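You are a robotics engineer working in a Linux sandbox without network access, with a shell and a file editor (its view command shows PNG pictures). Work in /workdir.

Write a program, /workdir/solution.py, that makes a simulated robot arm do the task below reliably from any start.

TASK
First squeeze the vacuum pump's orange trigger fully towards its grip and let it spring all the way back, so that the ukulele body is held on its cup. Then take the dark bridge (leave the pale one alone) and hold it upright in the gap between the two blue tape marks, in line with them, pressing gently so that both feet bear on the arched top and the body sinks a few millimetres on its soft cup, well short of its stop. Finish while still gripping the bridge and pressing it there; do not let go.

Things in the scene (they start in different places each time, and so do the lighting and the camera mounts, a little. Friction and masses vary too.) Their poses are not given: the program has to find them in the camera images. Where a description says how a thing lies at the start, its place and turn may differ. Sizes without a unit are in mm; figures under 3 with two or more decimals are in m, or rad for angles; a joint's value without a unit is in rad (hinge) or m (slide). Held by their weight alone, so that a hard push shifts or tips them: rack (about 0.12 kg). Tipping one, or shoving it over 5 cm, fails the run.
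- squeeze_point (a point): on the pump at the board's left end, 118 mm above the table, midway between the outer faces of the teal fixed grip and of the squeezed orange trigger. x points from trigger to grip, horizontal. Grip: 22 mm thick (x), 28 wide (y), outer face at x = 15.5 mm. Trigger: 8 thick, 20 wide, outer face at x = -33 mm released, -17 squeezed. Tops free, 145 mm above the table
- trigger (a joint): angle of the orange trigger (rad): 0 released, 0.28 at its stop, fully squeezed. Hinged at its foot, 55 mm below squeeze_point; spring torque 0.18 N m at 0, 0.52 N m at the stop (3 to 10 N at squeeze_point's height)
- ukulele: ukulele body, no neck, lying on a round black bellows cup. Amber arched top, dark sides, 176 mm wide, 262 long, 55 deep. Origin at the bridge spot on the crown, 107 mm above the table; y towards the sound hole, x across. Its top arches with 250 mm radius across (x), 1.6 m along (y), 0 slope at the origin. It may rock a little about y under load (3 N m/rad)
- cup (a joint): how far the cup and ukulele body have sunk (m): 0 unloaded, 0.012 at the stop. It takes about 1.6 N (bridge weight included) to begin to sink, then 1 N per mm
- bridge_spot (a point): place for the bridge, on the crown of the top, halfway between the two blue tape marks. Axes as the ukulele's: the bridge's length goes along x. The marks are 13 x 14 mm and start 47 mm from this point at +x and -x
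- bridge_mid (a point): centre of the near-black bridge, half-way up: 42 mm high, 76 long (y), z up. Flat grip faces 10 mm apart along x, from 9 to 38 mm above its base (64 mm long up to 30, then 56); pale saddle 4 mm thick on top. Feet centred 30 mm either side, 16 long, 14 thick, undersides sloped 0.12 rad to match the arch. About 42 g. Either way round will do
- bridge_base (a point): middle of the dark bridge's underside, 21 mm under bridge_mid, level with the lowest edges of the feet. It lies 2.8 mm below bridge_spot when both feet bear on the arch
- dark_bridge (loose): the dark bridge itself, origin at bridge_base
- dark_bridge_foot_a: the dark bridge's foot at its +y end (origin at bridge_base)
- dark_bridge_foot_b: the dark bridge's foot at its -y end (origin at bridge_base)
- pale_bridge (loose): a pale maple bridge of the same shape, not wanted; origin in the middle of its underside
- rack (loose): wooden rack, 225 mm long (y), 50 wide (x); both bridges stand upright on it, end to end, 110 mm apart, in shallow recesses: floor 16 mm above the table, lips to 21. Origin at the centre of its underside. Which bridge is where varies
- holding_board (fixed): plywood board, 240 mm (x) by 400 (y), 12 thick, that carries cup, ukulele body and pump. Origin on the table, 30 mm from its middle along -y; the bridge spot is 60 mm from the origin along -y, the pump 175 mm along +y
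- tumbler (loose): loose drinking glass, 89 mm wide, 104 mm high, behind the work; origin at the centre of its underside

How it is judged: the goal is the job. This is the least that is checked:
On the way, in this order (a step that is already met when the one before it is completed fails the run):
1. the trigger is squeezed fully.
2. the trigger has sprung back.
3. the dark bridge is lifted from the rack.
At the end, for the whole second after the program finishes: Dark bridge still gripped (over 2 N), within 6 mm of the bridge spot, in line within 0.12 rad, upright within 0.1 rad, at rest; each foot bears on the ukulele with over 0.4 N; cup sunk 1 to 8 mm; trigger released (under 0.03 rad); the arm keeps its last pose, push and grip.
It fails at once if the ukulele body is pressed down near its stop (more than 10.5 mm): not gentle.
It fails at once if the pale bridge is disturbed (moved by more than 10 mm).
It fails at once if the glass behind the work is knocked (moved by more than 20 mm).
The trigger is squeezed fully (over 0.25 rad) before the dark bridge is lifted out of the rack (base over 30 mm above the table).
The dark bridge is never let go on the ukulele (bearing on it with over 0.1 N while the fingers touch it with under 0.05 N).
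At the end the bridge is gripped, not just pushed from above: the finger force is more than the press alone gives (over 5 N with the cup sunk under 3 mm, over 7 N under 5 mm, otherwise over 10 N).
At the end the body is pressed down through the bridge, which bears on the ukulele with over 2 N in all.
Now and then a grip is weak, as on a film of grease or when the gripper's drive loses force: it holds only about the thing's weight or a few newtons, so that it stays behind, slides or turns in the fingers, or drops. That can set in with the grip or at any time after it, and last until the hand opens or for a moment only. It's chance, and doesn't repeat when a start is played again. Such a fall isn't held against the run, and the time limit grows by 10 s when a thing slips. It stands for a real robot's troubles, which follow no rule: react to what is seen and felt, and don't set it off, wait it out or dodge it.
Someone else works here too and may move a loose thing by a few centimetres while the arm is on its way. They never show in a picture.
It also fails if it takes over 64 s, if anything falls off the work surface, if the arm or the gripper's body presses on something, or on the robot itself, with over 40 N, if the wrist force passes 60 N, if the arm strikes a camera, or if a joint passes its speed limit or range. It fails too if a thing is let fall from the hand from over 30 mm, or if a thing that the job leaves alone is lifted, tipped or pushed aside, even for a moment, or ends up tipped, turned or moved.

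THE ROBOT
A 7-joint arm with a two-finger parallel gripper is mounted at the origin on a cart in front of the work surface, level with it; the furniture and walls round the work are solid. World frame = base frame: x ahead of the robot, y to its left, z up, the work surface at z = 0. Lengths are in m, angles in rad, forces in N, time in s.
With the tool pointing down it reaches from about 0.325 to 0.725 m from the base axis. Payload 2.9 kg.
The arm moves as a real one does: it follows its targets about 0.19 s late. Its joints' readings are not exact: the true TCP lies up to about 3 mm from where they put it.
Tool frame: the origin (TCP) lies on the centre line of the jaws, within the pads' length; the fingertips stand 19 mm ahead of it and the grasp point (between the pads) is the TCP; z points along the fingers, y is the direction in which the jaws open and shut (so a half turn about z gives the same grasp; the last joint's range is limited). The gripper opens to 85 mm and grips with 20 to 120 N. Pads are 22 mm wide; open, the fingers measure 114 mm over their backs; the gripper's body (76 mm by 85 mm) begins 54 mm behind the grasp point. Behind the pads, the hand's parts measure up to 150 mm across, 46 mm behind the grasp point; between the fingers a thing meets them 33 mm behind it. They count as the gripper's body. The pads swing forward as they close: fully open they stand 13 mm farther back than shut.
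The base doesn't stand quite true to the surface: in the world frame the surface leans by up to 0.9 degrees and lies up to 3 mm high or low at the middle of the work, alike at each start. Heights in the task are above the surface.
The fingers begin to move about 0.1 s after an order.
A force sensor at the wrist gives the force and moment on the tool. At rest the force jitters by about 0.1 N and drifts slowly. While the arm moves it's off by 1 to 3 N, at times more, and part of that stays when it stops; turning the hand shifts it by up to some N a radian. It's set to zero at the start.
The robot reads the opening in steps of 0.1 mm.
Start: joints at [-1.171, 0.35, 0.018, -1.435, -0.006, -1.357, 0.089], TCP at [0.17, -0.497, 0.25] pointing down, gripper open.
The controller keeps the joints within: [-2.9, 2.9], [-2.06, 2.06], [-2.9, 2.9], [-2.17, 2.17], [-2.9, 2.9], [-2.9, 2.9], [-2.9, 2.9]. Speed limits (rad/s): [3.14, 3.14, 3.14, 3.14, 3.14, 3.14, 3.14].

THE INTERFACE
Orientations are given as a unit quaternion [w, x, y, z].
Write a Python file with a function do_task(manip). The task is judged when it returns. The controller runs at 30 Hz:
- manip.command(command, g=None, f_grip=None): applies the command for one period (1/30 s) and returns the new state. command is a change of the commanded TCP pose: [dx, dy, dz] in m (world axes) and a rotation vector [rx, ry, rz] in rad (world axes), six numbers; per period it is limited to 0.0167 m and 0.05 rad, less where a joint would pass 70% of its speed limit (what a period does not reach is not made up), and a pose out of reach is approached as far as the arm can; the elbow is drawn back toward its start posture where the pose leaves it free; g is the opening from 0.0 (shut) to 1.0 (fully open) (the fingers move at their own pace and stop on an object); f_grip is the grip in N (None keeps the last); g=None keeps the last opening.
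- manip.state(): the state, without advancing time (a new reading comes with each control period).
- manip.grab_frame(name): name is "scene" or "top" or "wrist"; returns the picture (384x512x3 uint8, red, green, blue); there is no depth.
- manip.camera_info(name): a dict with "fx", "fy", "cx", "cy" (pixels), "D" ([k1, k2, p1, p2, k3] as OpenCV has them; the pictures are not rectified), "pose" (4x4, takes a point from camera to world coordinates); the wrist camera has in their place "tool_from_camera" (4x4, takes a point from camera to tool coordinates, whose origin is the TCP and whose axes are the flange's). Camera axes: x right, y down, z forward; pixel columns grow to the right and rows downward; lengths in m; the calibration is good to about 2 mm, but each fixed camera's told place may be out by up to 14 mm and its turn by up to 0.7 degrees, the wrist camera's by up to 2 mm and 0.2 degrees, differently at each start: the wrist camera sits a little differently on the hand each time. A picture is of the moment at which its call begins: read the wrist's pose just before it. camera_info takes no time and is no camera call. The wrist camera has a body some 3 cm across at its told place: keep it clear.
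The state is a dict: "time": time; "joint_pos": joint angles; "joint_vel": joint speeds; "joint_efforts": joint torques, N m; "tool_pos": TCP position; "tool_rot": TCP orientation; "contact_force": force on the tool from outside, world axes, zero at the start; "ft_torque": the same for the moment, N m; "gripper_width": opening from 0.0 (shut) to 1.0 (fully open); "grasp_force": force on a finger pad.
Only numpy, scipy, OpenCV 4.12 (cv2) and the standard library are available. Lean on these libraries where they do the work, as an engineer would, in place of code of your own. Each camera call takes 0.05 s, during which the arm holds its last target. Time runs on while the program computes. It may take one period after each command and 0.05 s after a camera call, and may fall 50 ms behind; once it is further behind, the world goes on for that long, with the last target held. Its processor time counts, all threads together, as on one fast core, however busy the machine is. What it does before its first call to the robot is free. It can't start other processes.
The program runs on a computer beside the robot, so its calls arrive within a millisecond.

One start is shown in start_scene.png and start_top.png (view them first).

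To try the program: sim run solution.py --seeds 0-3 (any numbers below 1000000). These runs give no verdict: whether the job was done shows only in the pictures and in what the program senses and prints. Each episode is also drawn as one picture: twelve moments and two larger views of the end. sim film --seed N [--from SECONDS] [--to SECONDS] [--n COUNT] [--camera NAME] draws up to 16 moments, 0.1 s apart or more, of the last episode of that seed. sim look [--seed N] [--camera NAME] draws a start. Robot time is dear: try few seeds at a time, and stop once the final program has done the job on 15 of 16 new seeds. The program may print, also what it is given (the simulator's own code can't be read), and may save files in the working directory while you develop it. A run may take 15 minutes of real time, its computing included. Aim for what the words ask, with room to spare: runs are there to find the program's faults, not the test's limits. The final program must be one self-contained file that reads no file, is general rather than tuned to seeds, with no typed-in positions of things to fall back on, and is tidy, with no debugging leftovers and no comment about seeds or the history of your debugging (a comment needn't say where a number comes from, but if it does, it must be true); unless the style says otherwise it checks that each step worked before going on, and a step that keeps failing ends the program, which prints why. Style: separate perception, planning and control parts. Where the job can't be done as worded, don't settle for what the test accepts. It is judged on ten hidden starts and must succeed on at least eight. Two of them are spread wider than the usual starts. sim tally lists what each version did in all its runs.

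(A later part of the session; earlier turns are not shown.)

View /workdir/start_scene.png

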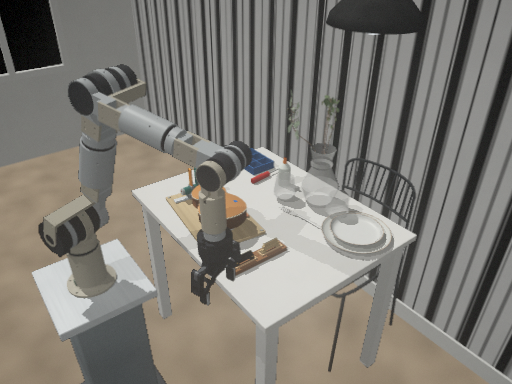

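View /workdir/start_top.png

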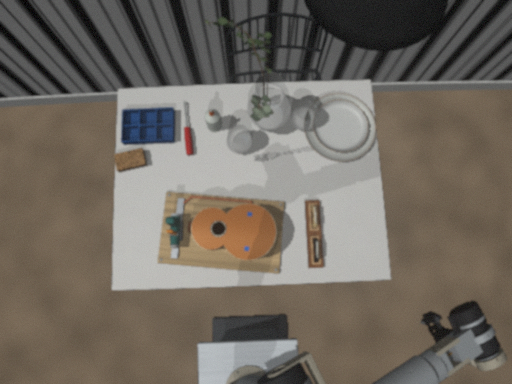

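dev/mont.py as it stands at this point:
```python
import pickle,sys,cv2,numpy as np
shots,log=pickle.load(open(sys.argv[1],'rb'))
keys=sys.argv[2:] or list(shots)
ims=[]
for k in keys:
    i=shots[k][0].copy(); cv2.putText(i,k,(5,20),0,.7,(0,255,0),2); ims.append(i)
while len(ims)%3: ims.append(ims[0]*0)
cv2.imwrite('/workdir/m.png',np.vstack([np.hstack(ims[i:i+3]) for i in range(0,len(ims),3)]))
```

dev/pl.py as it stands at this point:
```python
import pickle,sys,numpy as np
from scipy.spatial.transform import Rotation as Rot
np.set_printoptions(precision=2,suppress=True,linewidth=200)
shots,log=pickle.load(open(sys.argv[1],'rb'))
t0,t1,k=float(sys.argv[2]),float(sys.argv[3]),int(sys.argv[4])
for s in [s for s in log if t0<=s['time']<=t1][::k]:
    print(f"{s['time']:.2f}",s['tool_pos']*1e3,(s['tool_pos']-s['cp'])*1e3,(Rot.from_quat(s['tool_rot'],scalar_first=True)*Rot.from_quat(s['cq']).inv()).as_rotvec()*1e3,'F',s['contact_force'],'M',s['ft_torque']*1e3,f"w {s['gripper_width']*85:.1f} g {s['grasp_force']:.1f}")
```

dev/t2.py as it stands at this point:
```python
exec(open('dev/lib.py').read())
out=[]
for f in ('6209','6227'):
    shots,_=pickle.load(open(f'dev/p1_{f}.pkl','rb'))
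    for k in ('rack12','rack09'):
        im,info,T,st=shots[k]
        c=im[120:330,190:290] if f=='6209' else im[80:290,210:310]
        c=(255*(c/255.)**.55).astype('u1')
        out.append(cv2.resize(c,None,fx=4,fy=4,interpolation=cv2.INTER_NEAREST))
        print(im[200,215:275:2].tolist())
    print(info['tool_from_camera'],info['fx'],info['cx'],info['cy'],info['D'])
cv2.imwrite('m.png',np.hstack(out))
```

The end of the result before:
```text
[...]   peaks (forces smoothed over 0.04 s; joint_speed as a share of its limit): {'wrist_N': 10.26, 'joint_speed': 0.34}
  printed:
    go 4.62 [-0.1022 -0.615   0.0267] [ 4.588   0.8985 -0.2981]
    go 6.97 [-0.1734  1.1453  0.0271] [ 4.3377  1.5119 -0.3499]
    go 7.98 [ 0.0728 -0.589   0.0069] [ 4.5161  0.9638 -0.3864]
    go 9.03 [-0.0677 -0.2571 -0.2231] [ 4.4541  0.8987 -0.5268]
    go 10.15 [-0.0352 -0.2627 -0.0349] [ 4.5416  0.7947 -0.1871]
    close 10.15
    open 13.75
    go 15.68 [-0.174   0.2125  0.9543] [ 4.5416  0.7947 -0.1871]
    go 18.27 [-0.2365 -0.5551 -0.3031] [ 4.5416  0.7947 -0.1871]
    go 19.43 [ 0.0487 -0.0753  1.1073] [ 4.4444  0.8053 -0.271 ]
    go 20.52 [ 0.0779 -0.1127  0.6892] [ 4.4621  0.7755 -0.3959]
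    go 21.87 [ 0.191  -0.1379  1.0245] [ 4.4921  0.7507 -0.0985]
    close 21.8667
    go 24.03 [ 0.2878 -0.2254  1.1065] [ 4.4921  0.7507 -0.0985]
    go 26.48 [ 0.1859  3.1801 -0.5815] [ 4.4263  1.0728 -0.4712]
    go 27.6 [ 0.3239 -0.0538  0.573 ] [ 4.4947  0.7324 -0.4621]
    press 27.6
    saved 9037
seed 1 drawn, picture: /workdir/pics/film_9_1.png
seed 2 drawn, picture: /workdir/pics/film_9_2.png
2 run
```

```bash
cd /workdir; python3 dev/mont.py dev/p2_9037.pkl pump2 pump3 pump4 pump5 rack2 rack3 held0 held1 held2 held3 held4 end; python3 dev/pl.py dev/p2_9037.pkl 10.1 15 3;echo;  python3 dev/pl.py dev/p2_9037.pkl 21.8 24.2 2; echo; python3 dev/pl.py dev/p2_9037.pkl 27.5 34 3
```

View /workdir/m.png

View /workdir/pics/film_9_1.png

```text
10.12 [636.69 199.03 131.03] [-4.51 -0.53  0.22] [-1.69 -1.63 -6.02] F [-0.61  0.43 -0.23] M [-2.5  -8.26  7.85] w 85.0 g 0.0
10.22 [636.69 198.92 131.06] [-4.5  -0.6   0.25] [-1.81 -1.63 -6.05] F [-0.7   0.51 -0.1 ] M [-13.7   -5.41   4.71] w 85.0 g 0.0
10.32 [636.71 198.86 131.09] [-4.48 -0.66  0.27] [-1.82 -1.68 -6.04] F [-0.59  0.53 -0.35] M [-5.55 -3.12  0.34] w 77.3 g 0.0
10.42 [636.04 198.83 131.13] [-5.15 -0.7   0.32] [ -2.     0.39 -12.21] F [-4.04  0.77  2.74] M [ 52.55 650.17  -8.07] w 63.6 g 1.5
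10.52 [634.79 199.87 131.18] [-6.4   0.34  0.37] [ -2.68   2.7  -11.3 ] F [-6.78  0.05  5.61] M [ -97.44 1332.19   15.76] w 48.9 g 3.2
10.62 [636.33 200.1  131.97] [-4.86  0.57  1.15] [-7.9  -4.05  4.23] F [-0.25 -1.08  3.69] M [-429.38 -389.92   10.64] w 33.3 g 12.6
10.72 [636.77 199.96 132.09] [-4.42  0.43  1.28] [ 1.12 -2.13 -1.97] F [-1.79  4.58  4.9 ] M [610.96 368.99  76.92] w 32.0 g 27.7
10.82 [636.75 200.02 132.1 ] [-4.44  0.49  1.28] [-1.08 -2.81 -2.66] F [-0.28  0.94  5.4 ] M [-3.11 85.05  8.1 ] w 32.0 g 28.8
10.92 [636.75 200.03 132.09] [-4.44  0.5   1.28] [-2.19 -3.16 -2.84] F [-0.17  0.63  5.35] M [-53.07  68.11 -11.91] w 32.0 g 29.0
11.02 [636.74 200.02 132.1 ] [-4.45  0.49  1.28] [-1.82 -3.04 -2.74] F [-0.54  1.21  5.53] M [ 37.22 117.1   11.78] w 32.0 g 28.8
11.12 [636.74 200.03 132.09] [-4.45  0.5   1.28] [-1.76 -3.02 -2.73] F [-0.55  1.31  5.53] M [ 63.44 117.25  10.56] w 32.0 g 28.8
11.22 [636.75 200.03 132.09] [-4.44  0.5   1.28] [-1.75 -3.04 -2.73] F [-0.56  1.44  5.51] M [ 54.23 118.73   8.02] w 32.0 g 28.8
11.32 [636.74 200.01 132.09] [-4.45  0.48  1.28] [-1.75 -3.   -2.77] F [-0.45  1.38  5.63] M [ 60.61 136.78   9.35] w 32.0 g 28.8
11.42 [636.74 200.03 132.09] [-4.45  0.5   1.28] [-1.76 -3.02 -2.71] F [-0.36  1.35  5.48] M [ 59.1  123.49   6.7 ] w 32.0 g 28.8
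11.52 [636.75 200.02 132.09] [-4.44  0.49  1.28] [-1.73 -3.02 -2.76] F [-0.41  1.25  5.51] M [ 64.93 118.3   19.7 ] w 32.0 g 28.8
11.62 [636.74 200.03 132.09] [-4.45  0.51  1.28] [-1.73 -3.   -2.73] F [-0.42  1.32  5.49] M [ 62.96 123.8   12.4 ] w 32.0 g 28.8
11.72 [636.74 200.02 132.1 ] [-4.45  0.49  1.28] [-1.75 -3.01 -2.72] F [-0.41  1.24  5.59] M [ 58.93 121.18  10.33] w 32.0 g 28.8
11.92 [636.74 200.01 132.1 ] [-4.69  0.54  1.28] [-1.76 -3.01 -2.74] F [-0.6   1.34  5.63] M [ 70.42 120.16   5.13] w 32.0 g 28.8
12.02 [636.74 200.01 132.08] [-5.36  0.7   1.27] [-1.84 -2.58 -2.66] F [-0.62  1.35  5.46] M [ 82.78 130.04  11.85] w 32.0 g 28.6
12.12 [636.78 200.02 132.1 ] [-5.38  0.72  1.28] [-2.17 -1.72 -2.5 ] F [-2.13  0.87  6.39] M [  2.91 363.5   13.24] w 32.0 g 28.1
12.22 [636.79 200.04 132.07] [-5.37  0.74  1.25] [-2.25 -1.46 -2.54] F [-4.47  0.11  7.87] M [-110.17  757.68   -1.4 ] w 32.0 g 27.6
12.32 [636.82 200.01 132.08] [-5.35  0.71  1.26] [-2.31 -1.43 -2.67] F [-5.44 -0.17  8.17] M [-149.94  895.92    6.42] w 32.0 g 27.4
12.42 [636.81 200.01 132.04] [-5.36  0.71  1.23] [-2.32 -1.34 -2.65] F [-5.54 -0.21  8.25] M [-171.17  946.31    0.62] w 32.0 g 27.3
12.52 [636.82 200.01 132.05] [-5.34  0.71  1.24] [-2.33 -1.38 -2.67] F [-5.75 -0.28  8.31] M [-164.14  972.73   -0.43] w 32.0 g 27.3
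12.62 [636.82 200.01 132.07] [-4.86  0.6   1.26] [-2.38 -1.34 -2.69] F [-5.05 -0.02  8.02] M [-146.94  873.44    8.28] w 32.0 g 27.4
12.72 [636.79 200.02 132.09] [-3.55  0.29  1.27] [-2.48 -1.52 -2.82] F [-3.83  0.03  7.34] M [-120.13  662.27   -6.97] w 32.0 g 27.7
12.82 [636.77 200.03 132.08] [-3.44  0.28  1.27] [-2.57 -1.71 -3.29] F [-2.35  0.33  6.45] M [-60.44 383.73   7.48] w 32.0 g 28.0
12.92 [636.75 200.03 132.1 ] [-3.47  0.27  1.28] [-2.41 -1.84 -3.26] F [-1.24  0.74  5.9 ] M [ -5.32 184.2   -1.38] w 32.0 g 28.3
13.02 [636.75 200.03 132.08] [-3.47  0.27  1.26] [-2.25 -2.02 -3.21] F [-1.47  0.54  5.99] M [-23.79 252.93   3.16] w 32.0 g 28.3
13.12 [636.74 200.02 132.09] [-3.48  0.27  1.28] [-2.17 -2.17 -3.17] F [-1.3   0.74  5.72] M [-21.89 244.64  15.06] w 32.0 g 28.4
13.22 [636.75 200.02 132.08] [-3.47  0.26  1.27] [-2.09 -2.34 -3.13] F [-1.06  0.75  5.52] M [ -5.04 221.99  15.14] w 32.0 g 28.5
13.32 [636.75 200.02 132.09] [-3.71  0.32  1.28] [-2.   -2.47 -3.15] F [-0.78  0.85  5.45] M [ -1.3  184.55  14.39] w 32.0 g 28.6
13.42 [636.73 200.01 132.09] [-4.39  0.47  1.28] [-1.96 -2.55 -2.99] F [-0.5   0.98  5.21] M [42.25 94.87  5.77] w 32.0 g 28.7
13.52 [636.72 200.01 132.07] [-4.47  0.48  1.26] [-1.8  -2.52 -2.72] F [-0.24  1.28  5.11] M [81.11 48.42  2.  ] w 32.0 g 28.7
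13.62 [636.73 199.99 132.08] [-4.46  0.46  1.27] [-1.69 -2.62 -2.52] F [-0.22  1.39  5.22] M [103.33  67.36   0.86] w 32.0 g 28.8
13.72 [636.73 200.02 132.08] [-4.46  0.49  1.27] [-1.57 -2.75 -2.38] F [-0.11  1.32  5.12] M [104.89  73.07  -7.04] w 32.0 g 28.9
13.82 [636.72 200.01 132.08] [-4.47  0.48  1.26] [-1.55 -2.84 -2.34] F [-0.1   1.32  5.1 ] M [115.88  75.51  10.43] w 32.0 g 28.9
13.92 [635.34 200.07 131.53] [-5.85  0.54  0.71] [-2.16  1.44 -9.84] F [-5.77 -0.72  3.67] M [-212.76 1350.04   12.96] w 40.3 g 3.7
14.02 [634.67 201.38 130.06] [-6.52  1.85 -0.75] [-2.41  3.36  0.2 ] F [-4.67 -0.09 -3.8 ] M [-63.48 634.9    7.83] w 55.0 g 1.8
14.12 [635.51 202.5  130.56] [-5.68  2.97 -0.25] [-1.88 -0.5  -1.02] F [-0.28  0.7   0.88] M [  8.6  -29.16  -2.12] w 69.3 g 0.0
14.22 [635.97 201.7  130.48] [-5.22  2.18 -0.34] [-2.01 -1.33 -2.3 ] F [-0.49  0.78  0.36] M [  3.4  -18.67   2.12] w 82.6 g 0.0
14.32 [636.51 199.6  130.3 ] [-4.69  0.07 -0.51] [-2.5  -1.07 -4.91] F [-0.34  1.16 -0.09] M [11.1  -3.22  6.44] w 85.0 g 0.0
14.42 [637.46 196.3  130.25] [-3.73 -3.23 -0.57] [-2.86 -1.   -9.77] F [-0.18  0.38 -0.45] M [-13.95 -22.79  -0.06] w 85.0 g 0.0
14.52 [637.49 196.15 130.25] [-3.7  -3.38 -0.56] [ -2.52  -1.06 -10.34] F [-0.45  0.52 -0.54] M [ -7.59 -24.26  -7.72] w 85.0 g 0.0
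14.62 [637.28 196.78 130.33] [-3.91 -2.75 -0.49] [-2.09 -0.98 -9.38] F [-0.69  0.94  0.18] M [-7.44 -9.53  2.01] w 85.0 g 0.0
14.72 [637.53 195.99 130.39] [-3.66 -3.54 -0.42] [ -2.23  -1.1  -10.43] F [-0.23  0.14  0.05] M [-40.52 -18.4    5.64] w 85.0 g 0.0
14.82 [637.25 196.87 130.4 ] [-3.67 -2.73 -2.5 ] [-2.29 -1.15 -8.86] F [-0.81  0.53 -0.01] M [ -3.05 -16.59  -1.08] w 85.0 g 0.0
14.92 [636.94 198.02 130.53] [ -2.63  -1.89 -12.61] [-1.55 -0.81 -7.71] F [-0.75  0.55 -0.36] M [-17.38 -26.48  -2.87] w 85.0 g 0.0

21.80 [ 570.23 -357.5    46.11] [-4.63 -0.65 -0.64] [-1.2   2.79 -6.15] F [0.01 0.21 0.07] M [-11.09  -6.23  -3.98] w 38.2 g 0.0
21.87 [ 570.21 -357.49   45.98] [-4.68 -0.61 -0.93] [-1.08  2.99 -6.14] F [0.1  0.13 0.11] M [-9.58 -8.71 -0.85] w 38.2 g 0.0
21.98 [ 570.22 -357.51   45.79] [-4.67 -0.64 -1.11] [-0.95  3.18 -6.14] F [0.15 0.08 0.09] M [-12.34  -1.91   0.9 ] w 38.2 g 0.0
22.05 [ 570.22 -357.52   45.72] [-4.67 -0.65 -1.18] [-0.91  3.26 -6.18] F [ 0.26 -0.01  0.08] M [-10.61  -9.07 -16.19] w 34.7 g 0.0
22.12 [ 570.19 -357.49   45.6 ] [-4.7  -0.62 -1.31] [-0.77  3.47 -6.17] F [0.17 0.11 0.12] M [-0.94  1.97  8.31] w 25.0 g 0.0
22.18 [ 570.18 -357.46   45.45] [-4.71 -0.58 -1.45] [-0.66  3.65 -6.11] F [0.02 0.3  0.18] M [-9.6  -0.75 -3.79] w 15.1 g 0.0
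22.25 [ 570.19 -357.45   45.48] [-4.7  -0.57 -1.42] [-0.65  3.77 -5.73] F [-0.01  0.28  0.66] M [3.01 5.84 4.24] w 9.2 g 43.2
22.32 [ 570.21 -357.46   45.46] [-4.68 -0.58 -1.44] [-0.54  3.93 -5.77] F [-0.05  0.58  1.31] M [55.39 27.47  0.14] w 9.2 g 43.2
22.38 [ 570.21 -357.46   45.43] [-4.69 -0.58 -1.47] [-0.45  4.17 -5.8 ] F [0.22 0.58 2.31] M [62.41 17.56  6.58] w 9.2 g 43.3
22.45 [ 570.18 -357.47   45.38] [-4.71 -0.6  -1.52] [-0.54  4.27 -5.8 ] F [0.26 0.56 3.81] M [ 32.63 -43.56  -7.24] w 9.2 g 43.5
22.52 [ 570.19 -357.45   45.43] [-4.7  -0.58 -1.47] [-0.63  3.93 -5.81] F [0.32 0.26 2.12] M [ 14.95 -38.77   9.33] w 9.2 g 43.4
22.58 [ 570.11 -357.42   45.47] [-4.78 -0.54 -1.43] [-0.58  3.88 -5.94] F [ 0.42 -0.06  0.88] M [-24.   -55.76  -2.22] w 9.2 g 43.3
22.65 [ 569.99 -357.35   45.53] [-4.91 -0.47 -1.37] [-0.4   3.95 -6.07] F [ 0.03  0.05 -0.  ] M [-13.56 -25.1    6.02] w 9.2 g 43.2
22.72 [ 569.93 -357.32   45.66] [-4.97 -0.45 -1.25] [-0.36  3.91 -6.14] F [ 0.12  0.27 -0.44] M [-4.63  2.77  0.1 ] w 9.2 g 43.1
22.78 [ 570.02 -357.39   46.  ] [-4.88 -0.51 -0.9 ] [-0.64  3.49 -6.17] F [-0.29  0.1  -0.09] M [-1.78  0.47 -1.45] w 9.2 g 43.1
22.85 [ 570.15 -357.49   46.37] [-4.75 -0.62 -0.54] [-0.99  2.98 -6.17] F [-0.    0.21 -0.38] M [-4.28 -2.98 -5.21] w 9.2 g 43.1
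22.92 [ 570.25 -357.52   46.65] [-4.64 -0.65 -0.25] [-1.21  2.59 -6.15] F [ 0.04  0.3  -0.17] M [-1.55  6.36  0.61] w 9.2 g 43.1
23.03 [ 570.33 -357.59   46.96] [-4.56 -0.72 -2.03] [-1.46  2.23 -6.18] F [ 0.04  0.23 -0.28] M [ -6.22   2.73 -11.58] w 9.2 g 43.1
23.10 [ 570.46 -357.61   47.32] [-4.43 -0.74 -7.76] [-1.65  1.69 -6.16] F [-0.08  0.31 -0.48] M [-7.66 -3.2  -6.94] w 9.2 g 43.1
23.17 [ 570.41 -357.52   48.86] [ -4.48  -0.65 -15.82] [-1.76  1.32 -6.04] F [ 0.41 -0.1  -0.64] M [-28.27 -51.82  -4.48] w 9.2 g 43.1
23.23 [ 568.77 -356.57   52.33] [ -6.12   0.3  -24.68] [ 0.44  5.42 -5.9 ] F [ 0.35  0.37 -0.94] M [-9.01  8.27  0.14] w 9.2 g 43.1
23.30 [ 567.72 -355.93   59.25] [ -7.17   0.94 -31.83] [ 2.36  8.9  -5.82] F [-0.61  0.7  -1.37] M [ 3.27 17.59 -1.03] w 9.2 g 43.1
23.37 [ 568.49 -356.44   70.27] [ -6.4    0.43 -35.46] [ 1.17  7.12 -5.84] F [ 0.23  0.78 -0.17] M [-18.54  -0.83   8.97] w 9.2 g 43.1
23.43 [ 569.25 -356.95   83.08] [ -5.65  -0.08 -36.71] [-0.18  4.95 -5.9 ] F [ 0.49  0.26 -0.46] M [-9.69 -8.63  2.7 ] w 9.2 g 43.1
23.50 [ 569.59 -357.11   96.51] [ -5.31  -0.24 -35.62] [-0.66  4.06 -5.88] F [-0.2   0.14  0.24] M [  0.19  -0.19 -20.2 ] w 9.2 g 43.1
23.57 [ 569.77 -357.23  109.96] [ -5.13  -0.36 -31.76] [-1.07  3.51 -5.84] F [0.54 0.13 0.1 ] M [-9.5   6.27  6.14] w 9.2 g 43.1
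23.63 [ 569.91 -357.36  122.47] [ -4.99  -0.48 -25.34] [-1.52  2.85 -5.93] F [0.11 0.21 0.29] M [-10.6   -5.99   1.27] w 9.2 g 43.1
23.70 [ 569.98 -357.42  132.95] [ -4.92  -0.54 -16.95] [-1.92  2.33 -5.92] F [0.34 0.36 0.64] M [-10.21  -2.08   0.97] w 9.2 g 43.1
23.77 [ 570.09 -357.5   140.68] [-4.8  -0.63 -9.22] [-2.18  1.81 -5.96] F [0.19 0.49 0.86] M [-14.84  -6.89   2.56] w 9.2 g 43.1
23.83 [ 570.16 -357.5   145.2 ] [-4.73 -0.63 -4.7 ] [-2.08  1.75 -6.02] F [0.16 0.08 0.55] M [-9.93 -3.06 -8.46] w 9.2 g 43.1
23.90 [ 570.11 -357.43  147.36] [-4.79 -0.56 -2.55] [-1.59  2.27 -6.06] F [-0.13  0.37  0.27] M [-11.52  -6.05   4.82] w 9.2 g 43.1
23.97 [ 570.07 -357.39  148.34] [-4.83 -0.52 -1.56] [-1.19  2.75 -6.08] F [-0.16  0.27 -0.38] M [-10.09  -2.51   1.73] w 9.2 g 43.1
24.03 [ 570.11 -357.4   148.89] [-4.78 -0.53 -1.01] [-1.09  2.89 -6.08] F [ 0.01  0.47 -0.35] M [-6.37 -9.69 -6.64] w 9.2 g 43.1
24.15 [ 570.2  -357.49  149.45] [-4.65 -1.79 -0.45] [-1.21  2.74 -6.17] F [ 0.18  0.44 -0.26] M [-3.99 -1.22 -9.17] w 9.2 g 43.1

27.50 [558.56 -24.26 140.54] [-4.65 -0.65  0.12] [-1.77  2.17 -6.13] F [-0.05  0.17 -0.38] M [-13.3    7.11   2.92] w 9.2 g 43.0
27.60 [558.45 -24.32 140.43] [-4.82 -0.68 -0.11] [-1.72  2.43 -6.13] F [-0.15  0.06 -0.3 ] M [ -3.84 -10.67  -8.84] w 9.2 g 43.0
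27.75 [558.3  -24.38 140.3 ] [-4.98 -0.75 -0.24] [-1.75  2.78 -6.13] F [-0.05  0.34 -0.26] M [-13.67  -4.53  -0.93] w 9.2 g 43.0
27.85 [558.24 -24.41 140.24] [-5.03 -0.78 -0.3 ] [-1.76  2.91 -6.14] F [-0.14  0.14 -0.18] M [-13.64   1.77  -8.01] w 9.2 g 43.0
27.95 [558.14 -24.41 140.17] [-5.13 -0.77 -0.1 ] [-1.78  3.09 -6.1 ] F [-0.19  0.31 -0.19] M [-1.27  3.69  4.44] w 9.2 g 43.0
28.05 [558.06 -24.41 140.02] [-5.21 -0.77  0.55] [-1.81  3.4  -6.08] F [-0.22  0.19 -0.42] M [-4.09 -4.28 -1.98] w 9.2 g 43.0
28.15 [557.91 -24.43 139.65] [-5.36 -0.79  0.98] [-1.82  4.12 -6.13] F [-0.    0.27 -0.34] M [-15.2  -18.84  -4.6 ] w 9.2 g 43.0
28.25 [558.24 -24.44 139.2 ] [-5.03 -0.81  1.33] [-1.83  3.34 -6.16] F [ 0.1   0.07 -0.32] M [-4.39 -5.06 -2.7 ] w 9.2 g 43.0
28.35 [558.67 -24.4  138.72] [-4.6  -0.76  1.64] [-1.75  2.34 -6.16] F [-0.02  0.17 -0.07] M [-9.91 -4.9  -0.12] w 9.2 g 43.0
28.45 [559.05 -24.39 138.19] [-4.22 -0.76  1.91] [-1.71  1.47 -6.18] F [ 0.02  0.43 -0.31] M [-14.24  -1.     2.74] w 9.2 g 43.0
28.55 [559.45 -24.39 137.67] [-3.82 -0.75  2.2 ] [-1.68  0.57 -6.19] F [ 0.01  0.24 -0.16] M [-16.92  -7.22   0.33] w 9.2 g 43.0
28.65 [559.85 -24.36 137.17] [-3.43 -0.73  2.49] [-1.61 -0.33 -6.2 ] F [ 0.28  0.13 -0.29] M [-17.41   2.75  -3.97] w 9.2 g 43.0
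28.75 [560.17 -24.35 136.59] [-3.1  -0.71  2.72] [-1.6  -1.13 -6.19] F [ 0.63  0.32 -0.13] M [-17.29 -26.62  -0.15] w 9.2 g 43.0
28.85 [559.59 -24.36 135.36] [-3.68 -0.73  2.29] [-1.62  0.23 -6.2 ] F [ 0.15  0.36 -0.01] M [-15.99   0.84   1.13] w 9.2 g 43.0
28.95 [559.29 -24.38 134.32] [-3.98 -0.75  2.05] [-1.68  0.88 -6.2 ] F [ 0.01  0.31 -0.18] M [-14.74   2.77   4.11] w 9.2 g 43.0
29.05 [559.1  -24.38 133.37] [-4.17 -0.75  1.9 ] [-1.69  1.28 -6.13] F [ 0.15  0.14 -0.19] M [ -9.77 -15.52  -6.61] w 9.2 g 43.0
29.15 [559.   -24.41 132.5 ] [-4.27 -0.77  1.83] [-1.71  1.47 -6.21] F [ 0.09  0.22 -0.14] M [-9.07  0.47 -5.16] w 9.2 g 43.0
29.25 [558.92 -24.41 131.63] [-4.35 -0.77  1.76] [-1.72  1.67 -6.19] F [-0.08  0.11 -0.23] M [-5.81  1.66  1.39] w 9.2 g 43.0
29.35 [558.88 -24.4  130.81] [-4.39 -0.76  1.74] [-1.71  1.73 -6.16] F [-0.16  0.29 -0.19] M [-13.96  -4.17  -1.8 ] w 9.2 g 43.0
29.45 [558.85 -24.4  130.  ] [-4.42 -0.76  1.73] [-1.73  1.8  -6.17] F [ 0.01  0.29 -0.11] M [-15.14  -6.2    1.51] w 9.2 g 43.0
29.55 [558.84 -24.39 129.19] [-4.43 -0.75  1.72] [-1.73  1.83 -6.12] F [ 0.02  0.31 -0.18] M [-14.08   1.74  -7.51] w 9.2 g 43.0
29.65 [558.87 -24.41 128.69] [-4.41 -0.77  2.02] [-1.83  1.76 -6.21] F [-0.27  0.31  2.03] M [20.   45.34  5.93] w 9.2 g 43.2
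29.75 [558.87 -24.42 128.02] [-4.4  -0.78  2.01] [-1.86  1.71 -6.12] F [-0.45  0.52  2.37] M [  7.47  42.97 -13.64] w 9.2 g 43.3
29.85 [558.87 -24.42 127.3 ] [-4.4  -0.79  1.85] [-1.87  1.7  -6.1 ] F [-0.42  0.56  2.99] M [ 29.59  48.15 -15.5 ] w 9.2 g 43.4
29.95 [558.89 -24.43 126.67] [-4.38 -0.79  1.68] [-1.9   1.65 -6.09] F [-0.58  0.38  3.74] M [ 30.85  43.71 -15.01] w 9.2 g 43.5
30.05 [558.89 -24.42 126.1 ] [-4.38 -0.78  1.42] [-1.87  1.65 -6.06] F [-0.31  0.4   4.35] M [ 38.71  48.77 -16.74] w 9.2 g 43.6
30.15 [558.89 -24.43 125.64] [-4.38 -0.79  1.17] [-1.89  1.66 -6.06] F [-0.35  0.59  4.58] M [28.58 55.07 -8.28] w 9.2 g 43.7
30.25 [558.9  -24.44 125.3 ] [-4.37 -0.81  0.98] [-1.88  1.62 -6.08] F [-0.42  0.72  4.91] M [ 24.94  48.05 -19.92] w 9.2 g 43.7
30.35 [558.89 -24.43 125.03] [-4.38 -0.79  0.79] [-1.85  1.64 -6.06] F [-0.38  0.58  5.27] M [27.56 51.12 -6.13] w 9.2 g 43.8
30.45 [558.89 -24.42 124.84] [-4.38 -0.79  0.64] [-1.83  1.65 -6.08] F [-0.29  0.52  5.33] M [33.4  45.9  -6.05] w 9.2 g 43.8
30.55 [558.89 -24.45 124.76] [-4.38 -0.81  0.56] [-1.86  1.65 -6.13] F [-0.31  0.67  5.3 ] M [35.47 46.4   1.77] w 9.2 g 43.8
30.65 [558.9  -24.45 124.73] [-4.37 -0.81  0.54] [-1.85  1.58 -6.12] F [-0.45  0.59  5.39] M [ 36.9   40.53 -12.49] w 9.2 g 43.8
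30.75 [558.89 -24.42 124.7 ] [-4.38 -0.78  0.5 ] [-1.83  1.57 -6.06] F [-0.27  0.56  5.39] M [38.62 30.27 -0.86] w 9.2 g 43.8
30.85 [558.88 -24.43 124.68] [-4.39 -0.79  0.48] [-1.84  1.56 -6.08] F [-0.22  0.68  5.34] M [32.32  0.74 -6.71] w 9.2 g 43.8
30.95 [558.89 -24.43 124.67] [-4.38 -0.79  0.47] [-1.88  1.53 -6.04] F [-0.02  0.56  5.33] M [ 36.62  -4.49 -12.48] w 9.2 g 43.8
31.05 [558.87 -24.46 124.64] [-4.4  -0.82  0.43] [-1.9   1.52 -6.09] F [-0.03  0.51  5.31] M [ 30.14 -18.    -6.56] w 9.2 g 43.8
31.15 [558.88 -24.43 124.62] [-4.39 -0.8   0.41] [-1.86  1.46 -6.08] F [-0.    0.73  5.5 ] M [45.21 -3.48  8.3 ] w 9.2 g 43.8
31.25 [558.87 -24.44 124.61] [-4.4  -0.8   0.39] [-1.88  1.41 -6.08] F [0.08 0.53 5.46] M [ 45.93 -15.08  -5.66] w 9.2 g 43.8
31.35 [558.87 -24.44 124.59] [-4.4  -0.8   0.36] [-1.86  1.39 -6.08] F [-0.02  0.5   5.37] M [ 23.25 -15.05  -4.33] w 9.2 g 43.8
31.45 [558.87 -24.43 124.58] [-4.4  -0.8   0.33] [-1.86  1.33 -6.05] F [-0.02  0.67  5.4 ] M [ 40.65 -10.86  -7.06] w 9.2 g 43.8
31.55 [558.87 -24.44 124.56] [-4.4  -0.81  0.31] [-1.85  1.32 -6.11] F [-0.05  0.67  5.34] M [ 33.14 -19.14 -15.63] w 9.2 g 43.8
31.65 [558.88 -24.44 124.56] [-4.39 -0.8   0.3 ] [-1.86  1.23 -6.06] F [0.18 0.55 5.49] M [ 31.04 -17.4  -11.33] w 9.2 g 43.8
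31.75 [558.88 -24.42 124.56] [-4.39 -0.78  0.27] [-1.83  1.17 -6.06] F [0.15 0.37 5.49] M [ 31.18 -26.38  -3.05] w 9.2 g 43.8
31.85 [558.88 -24.45 124.55] [-4.39 -0.81  0.24] [-1.87  1.15 -6.05] F [0.12 0.66 5.48] M [ 24.89 -18.52   2.05] w 9.2 g 43.8
```

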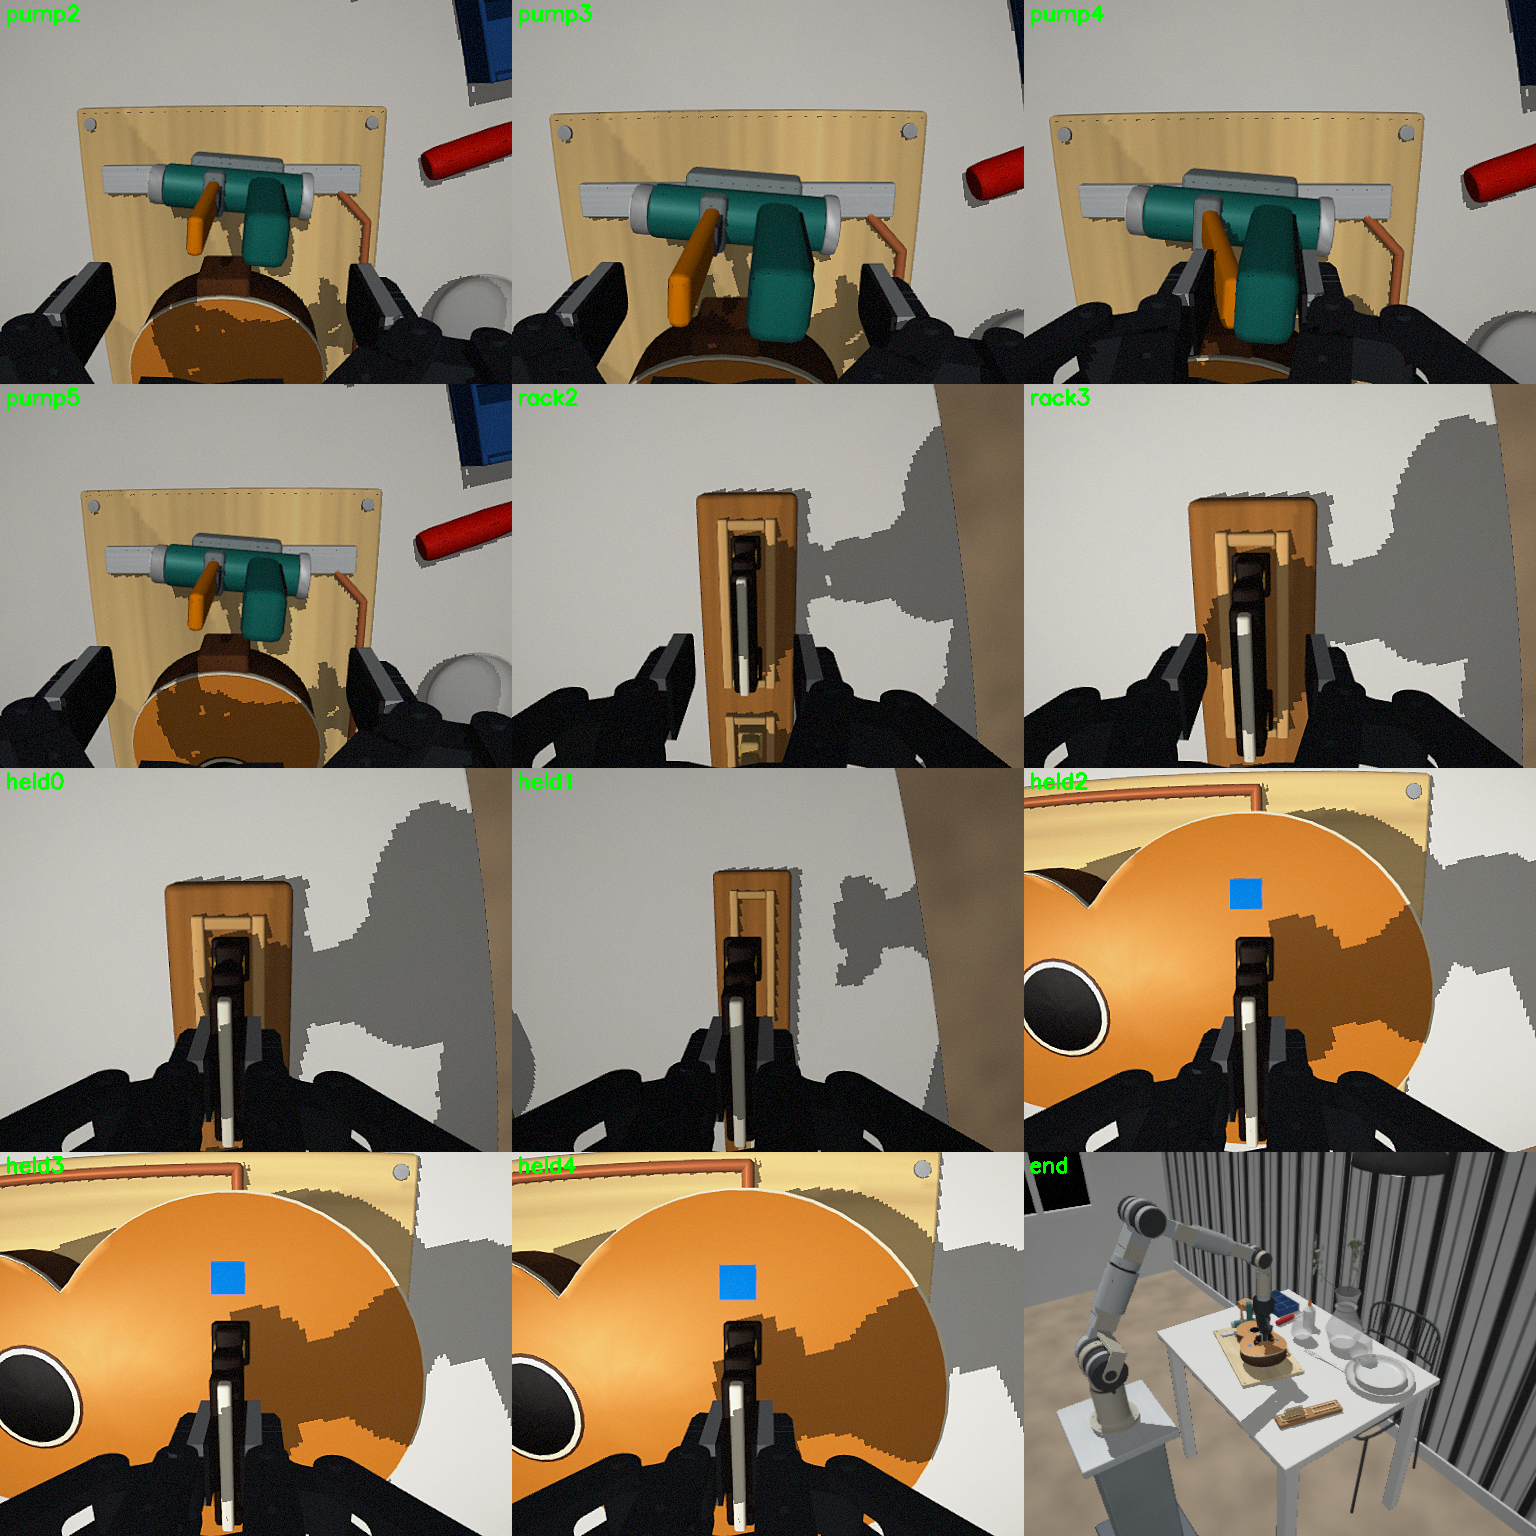

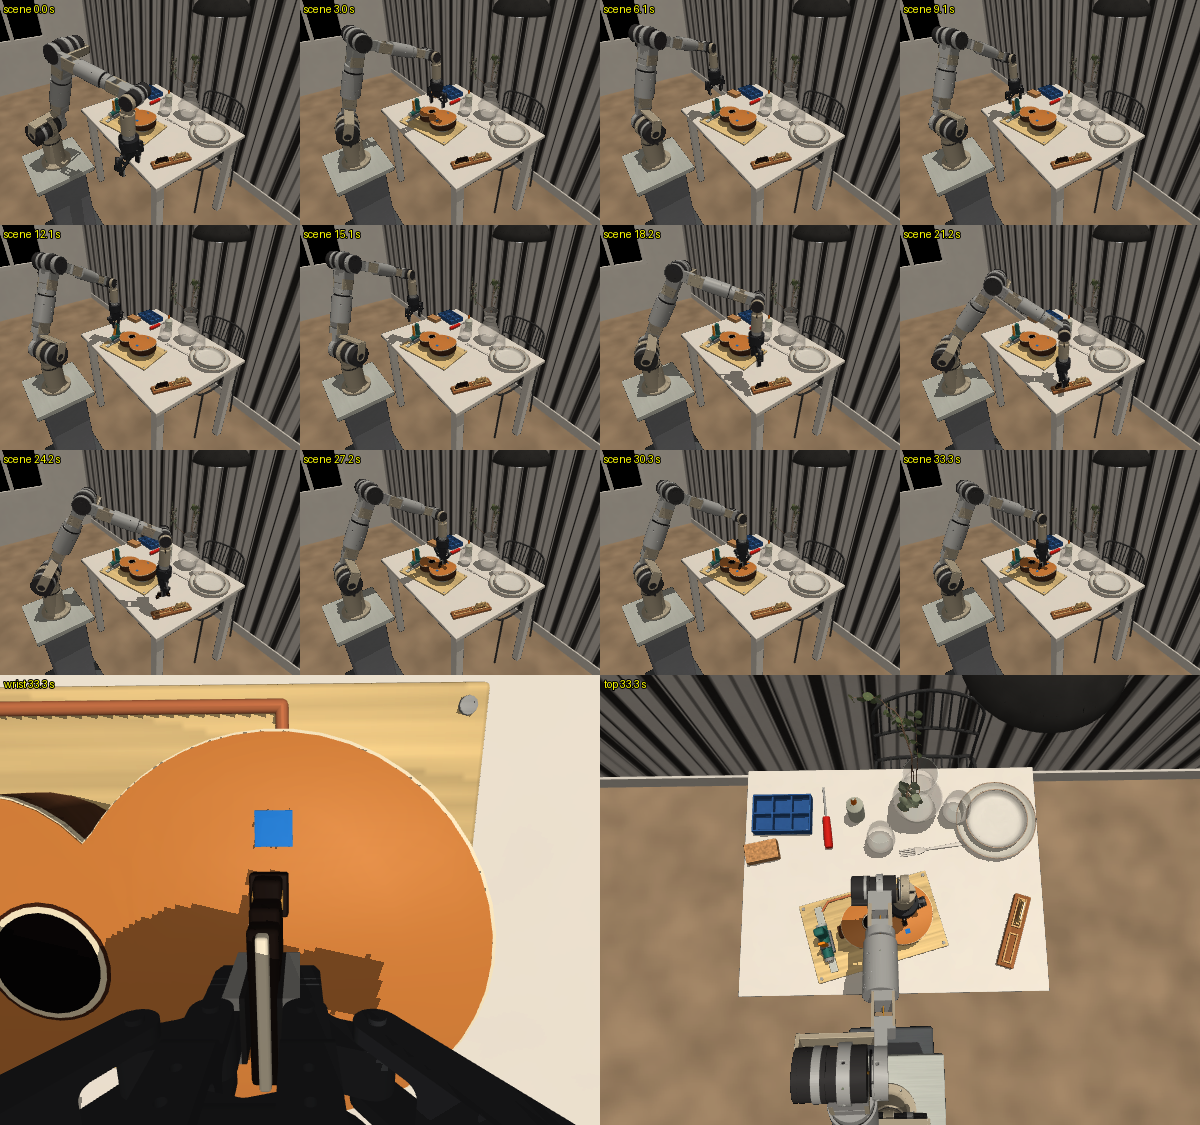

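```bash
cd /workdir; cat > dev/t5.py <<'E'
exec(open('dev/lib.py').read())
def ends(v):
    # saddle ends in pixels, near-vertical strip
    g=cv2.GaussianBlur(v.img,(0,0),.6).astype('f4'); B=g[...,0]
    base=cv2.morphologyEx(B,cv2.MORPH_OPEN,np.ones((1,25)))
    m=(B>2.2*base+20)&(B>.65*g[...,2]); m[:,:190]=0; m[:,290:]=0
    n,lab,st,ce=cv2.connectedComponentsWithStats(m.astype('u1'))
    i=1+st[1:,3].argmax(); r,c=np.nonzero(lab==i); k=np.polyfit(r,c,1)
    return np.array([[np.polyval(k,x),x] for x in (r.min()-.5,r.max()+.5)])
for f in ('6227','9037'):
    shots,log=pickle.load(open(f'dev/p2_{f}.pkl','rb'))
    V={k:View(*s[:3]) for k,s in shots.items()}
    for z in(.096,.1013): print('marks',z,(lambda v:np.linalg.norm(v[2]))(find_marks(V['spot'])),V['spot'].T[2,3]); break
    for k in('rack1','rack2','rack3','held0'):
        e=ends(V[k])
        print(k,V[k].T[:3,3]*1e3,e.ravel())
        for z in (.052,.055,.058,.061):
            a=V[k].on_plane(e[0],z)[0]; b=V[k].on_plane(e[1],z)[0]; print('   ',z,a[:2]*1e3,b[:2]*1e3,np.linalg.norm(a-b)*1e3)
    for k in('held0','held1','held2','held4'): print(k,ends(V[k]).ravel(),shots[k][3]['tool_pos'])
    L=[s for s in log if s['time']>27.6]; f0=L[5]['contact_force'][2]
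    print('contact',[s['tool_pos'][2] for s in L if s['contact_force'][2]-f0>1.2][0],L[-1]['tool_pos'][2],L[-1]['contact_force']-L[5]['contact_force'],L[-1]['ft_torque']-L[5]['ft_torque'])
    print('squeeze',shots['pump4'][3]['gripper_width']*85,shots['pump4'][3]['tool_pos'])
im=[cv2.resize((255*(shots[k][0][150:384,170:300]/255.)**.55).astype('u1'),None,fx=4,fy=4) for k in('rack3','held1','held4')]
cv2.imwrite('m.png',np.hstack(im))
E
python3 dev/t5.py
```

View /workdir/m.png

```text
marks 0.096 0.1066428707671682 0.3244363610269767
rack1 [ 484.3196 -368.4787  242.9948] [262.9359  99.5    264.307  213.5   ]
    0.052 [ 475.4566 -369.6233] [ 421.9506 -353.1606] 55.98144171355121
    0.055 [ 475.5958 -369.6054] [ 422.9302 -353.4012] 55.10212830087023
    0.058 [ 475.7351 -369.5874] [ 423.9099 -353.6418] 54.22281488818918
    0.061 [ 475.8743 -369.5694] [ 424.8895 -353.8824] 53.34350147550811
rack2 [ 513.781  -392.5587  213.7066] [229.5112 191.5    232.7327 310.5   ]
    0.052 [ 474.8863 -369.3308] [ 420.5283 -352.5632] 56.88540531239076
    0.055 [ 475.6079 -369.7617] [ 422.2583 -353.3052] 55.83006049068749
    0.058 [ 476.3295 -370.1927] [ 423.9884 -354.0472] 54.77471566898414
    0.061 [ 477.0511 -370.6236] [ 425.7184 -354.7892] 53.719370847280814
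rack3 [ 514.1167 -392.8505  169.8794] [219.9218 228.5    225.7764 371.5   ]
    0.052 [ 475.0282 -369.0295] [ 422.2744 -352.8458] 55.180380035990304
    0.055 [ 476.023  -369.6358] [ 424.6118 -353.8639] 53.77605407866946
    0.058 [ 477.0178 -370.242 ] [ 426.9491 -354.8821] 52.371728121348596
    0.061 [ 478.0126 -370.8482] [ 429.2865 -355.9002] 50.96740216402779
held0 [ 514.1766 -392.9855  171.7204] [218.4046 227.5    223.1584 371.5   ]
    0.052 [ 475.127  -368.5488] [ 421.4603 -351.588 ] 56.28305830955163
    0.055 [ 476.1055 -369.1611] [ 423.7836 -352.6253] 54.87269577689856
    0.058 [ 477.084  -369.7735] [ 426.1069 -353.6627] 53.46233324424541
    0.061 [ 478.0625 -370.3858] [ 428.4302 -354.7   ] 52.05197071159235
held0 [218.4046 227.5    223.1584 371.5   ] [ 0.4501 -0.362   0.0473]
held1 [218.4008 227.5    223.2123 372.5   ] [ 0.4498 -0.3618  0.1491]
held2 [218.4693 227.5    223.2431 372.5   ] [ 0.5455 -0.0489  0.1503]
held4 [218.4634 227.5    223.3487 377.5   ] [ 0.5451 -0.0427  0.1256]
contact 0.12994346625994446 0.1256141785360297 [1.1242 0.1256 6.0692] [ 0.0039 -0.2159 -0.0037]
squeeze 30.6059718969555 [0.4868 0.183  0.1321]
marks 0.096 0.1062707378789141 0.3244226071071125
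rack1 [ 629.3591 -380.0547  243.2174] [239.7731 159.5    243.7951 264.5   ]
    0.052 [ 596.0181 -363.6403] [ 541.8729 -350.7076] 55.66826221102148
    0.055 [ 596.5411 -363.8978] [ 543.2454 -351.168 ] 54.79488579362704
    0.058 [ 597.0642 -364.1553] [ 544.618  -351.6284] 53.92150937623283
    0.061 [ 597.5873 -364.4128] [ 545.9906 -352.0889] 53.0481329588385
rack2 [ 636.5893 -384.5577  213.7031] [228.8667 192.5    232.0184 311.5   ]
    0.052 [ 595.8153 -363.3651] [ 540.3742 -349.9865] 57.03247124644743
    0.055 [ 596.5718 -363.7583] [ 542.1592 -350.6279] 55.97437505988039
    0.058 [ 597.3282 -364.1515] [ 543.9443 -351.2693] 54.91627887331358
    0.061 [ 598.0847 -364.5446] [ 545.7293 -351.9106] 53.858182686746545
rack3 [ 636.1222 -384.4809  170.3365] [218.9529 227.5    225.5485 378.5   ]
    0.052 [ 595.998  -362.8947] [ 538.7241 -349.2365] 58.879954908685676
    0.055 [ 597.0153 -363.4419] [ 541.1933 -350.13  ] 57.38726382858632
    0.058 [ 598.0325 -363.9892] [ 543.6625 -351.0235] 55.89457274848708
    0.061 [ 599.0497 -364.5364] [ 546.1317 -351.917 ] 54.40188166838785
held0 [ 636.1162 -384.5013  171.0406] [223.4101 228.5    227.7749 379.5   ]
    0.052 [ 595.1431 -364.0867] [ 537.5823 -349.7453] 59.32052394666844
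    0.055 [ 596.1757 -364.6012] [ 540.0655 -350.6212] 57.82555895781834
    0.058 [ 597.2083 -365.1156] [ 542.5487 -351.4971] 56.330593968968365
    0.061 [ 598.2409 -365.6301] [ 545.0319 -352.373 ] 54.835628980118386
held0 [223.4101 228.5    227.7749 379.5   ] [ 0.5703 -0.3575  0.0466]
held1 [223.3937 228.5    227.8092 378.5   ] [ 0.5701 -0.3574  0.1489]
held2 [223.5448 228.5    227.7452 375.5   ] [ 0.5586 -0.0275  0.1506]
held4 [223.5039 228.5    227.7858 378.5   ] [ 0.5589 -0.0244  0.1245]
contact 0.12877927253462274 0.1245417950517358 [0.2032 0.4534 5.6076] [ 0.0487 -0.0263  0.0069]
squeeze 31.97453161592506 [0.6367 0.2    0.1321]
```

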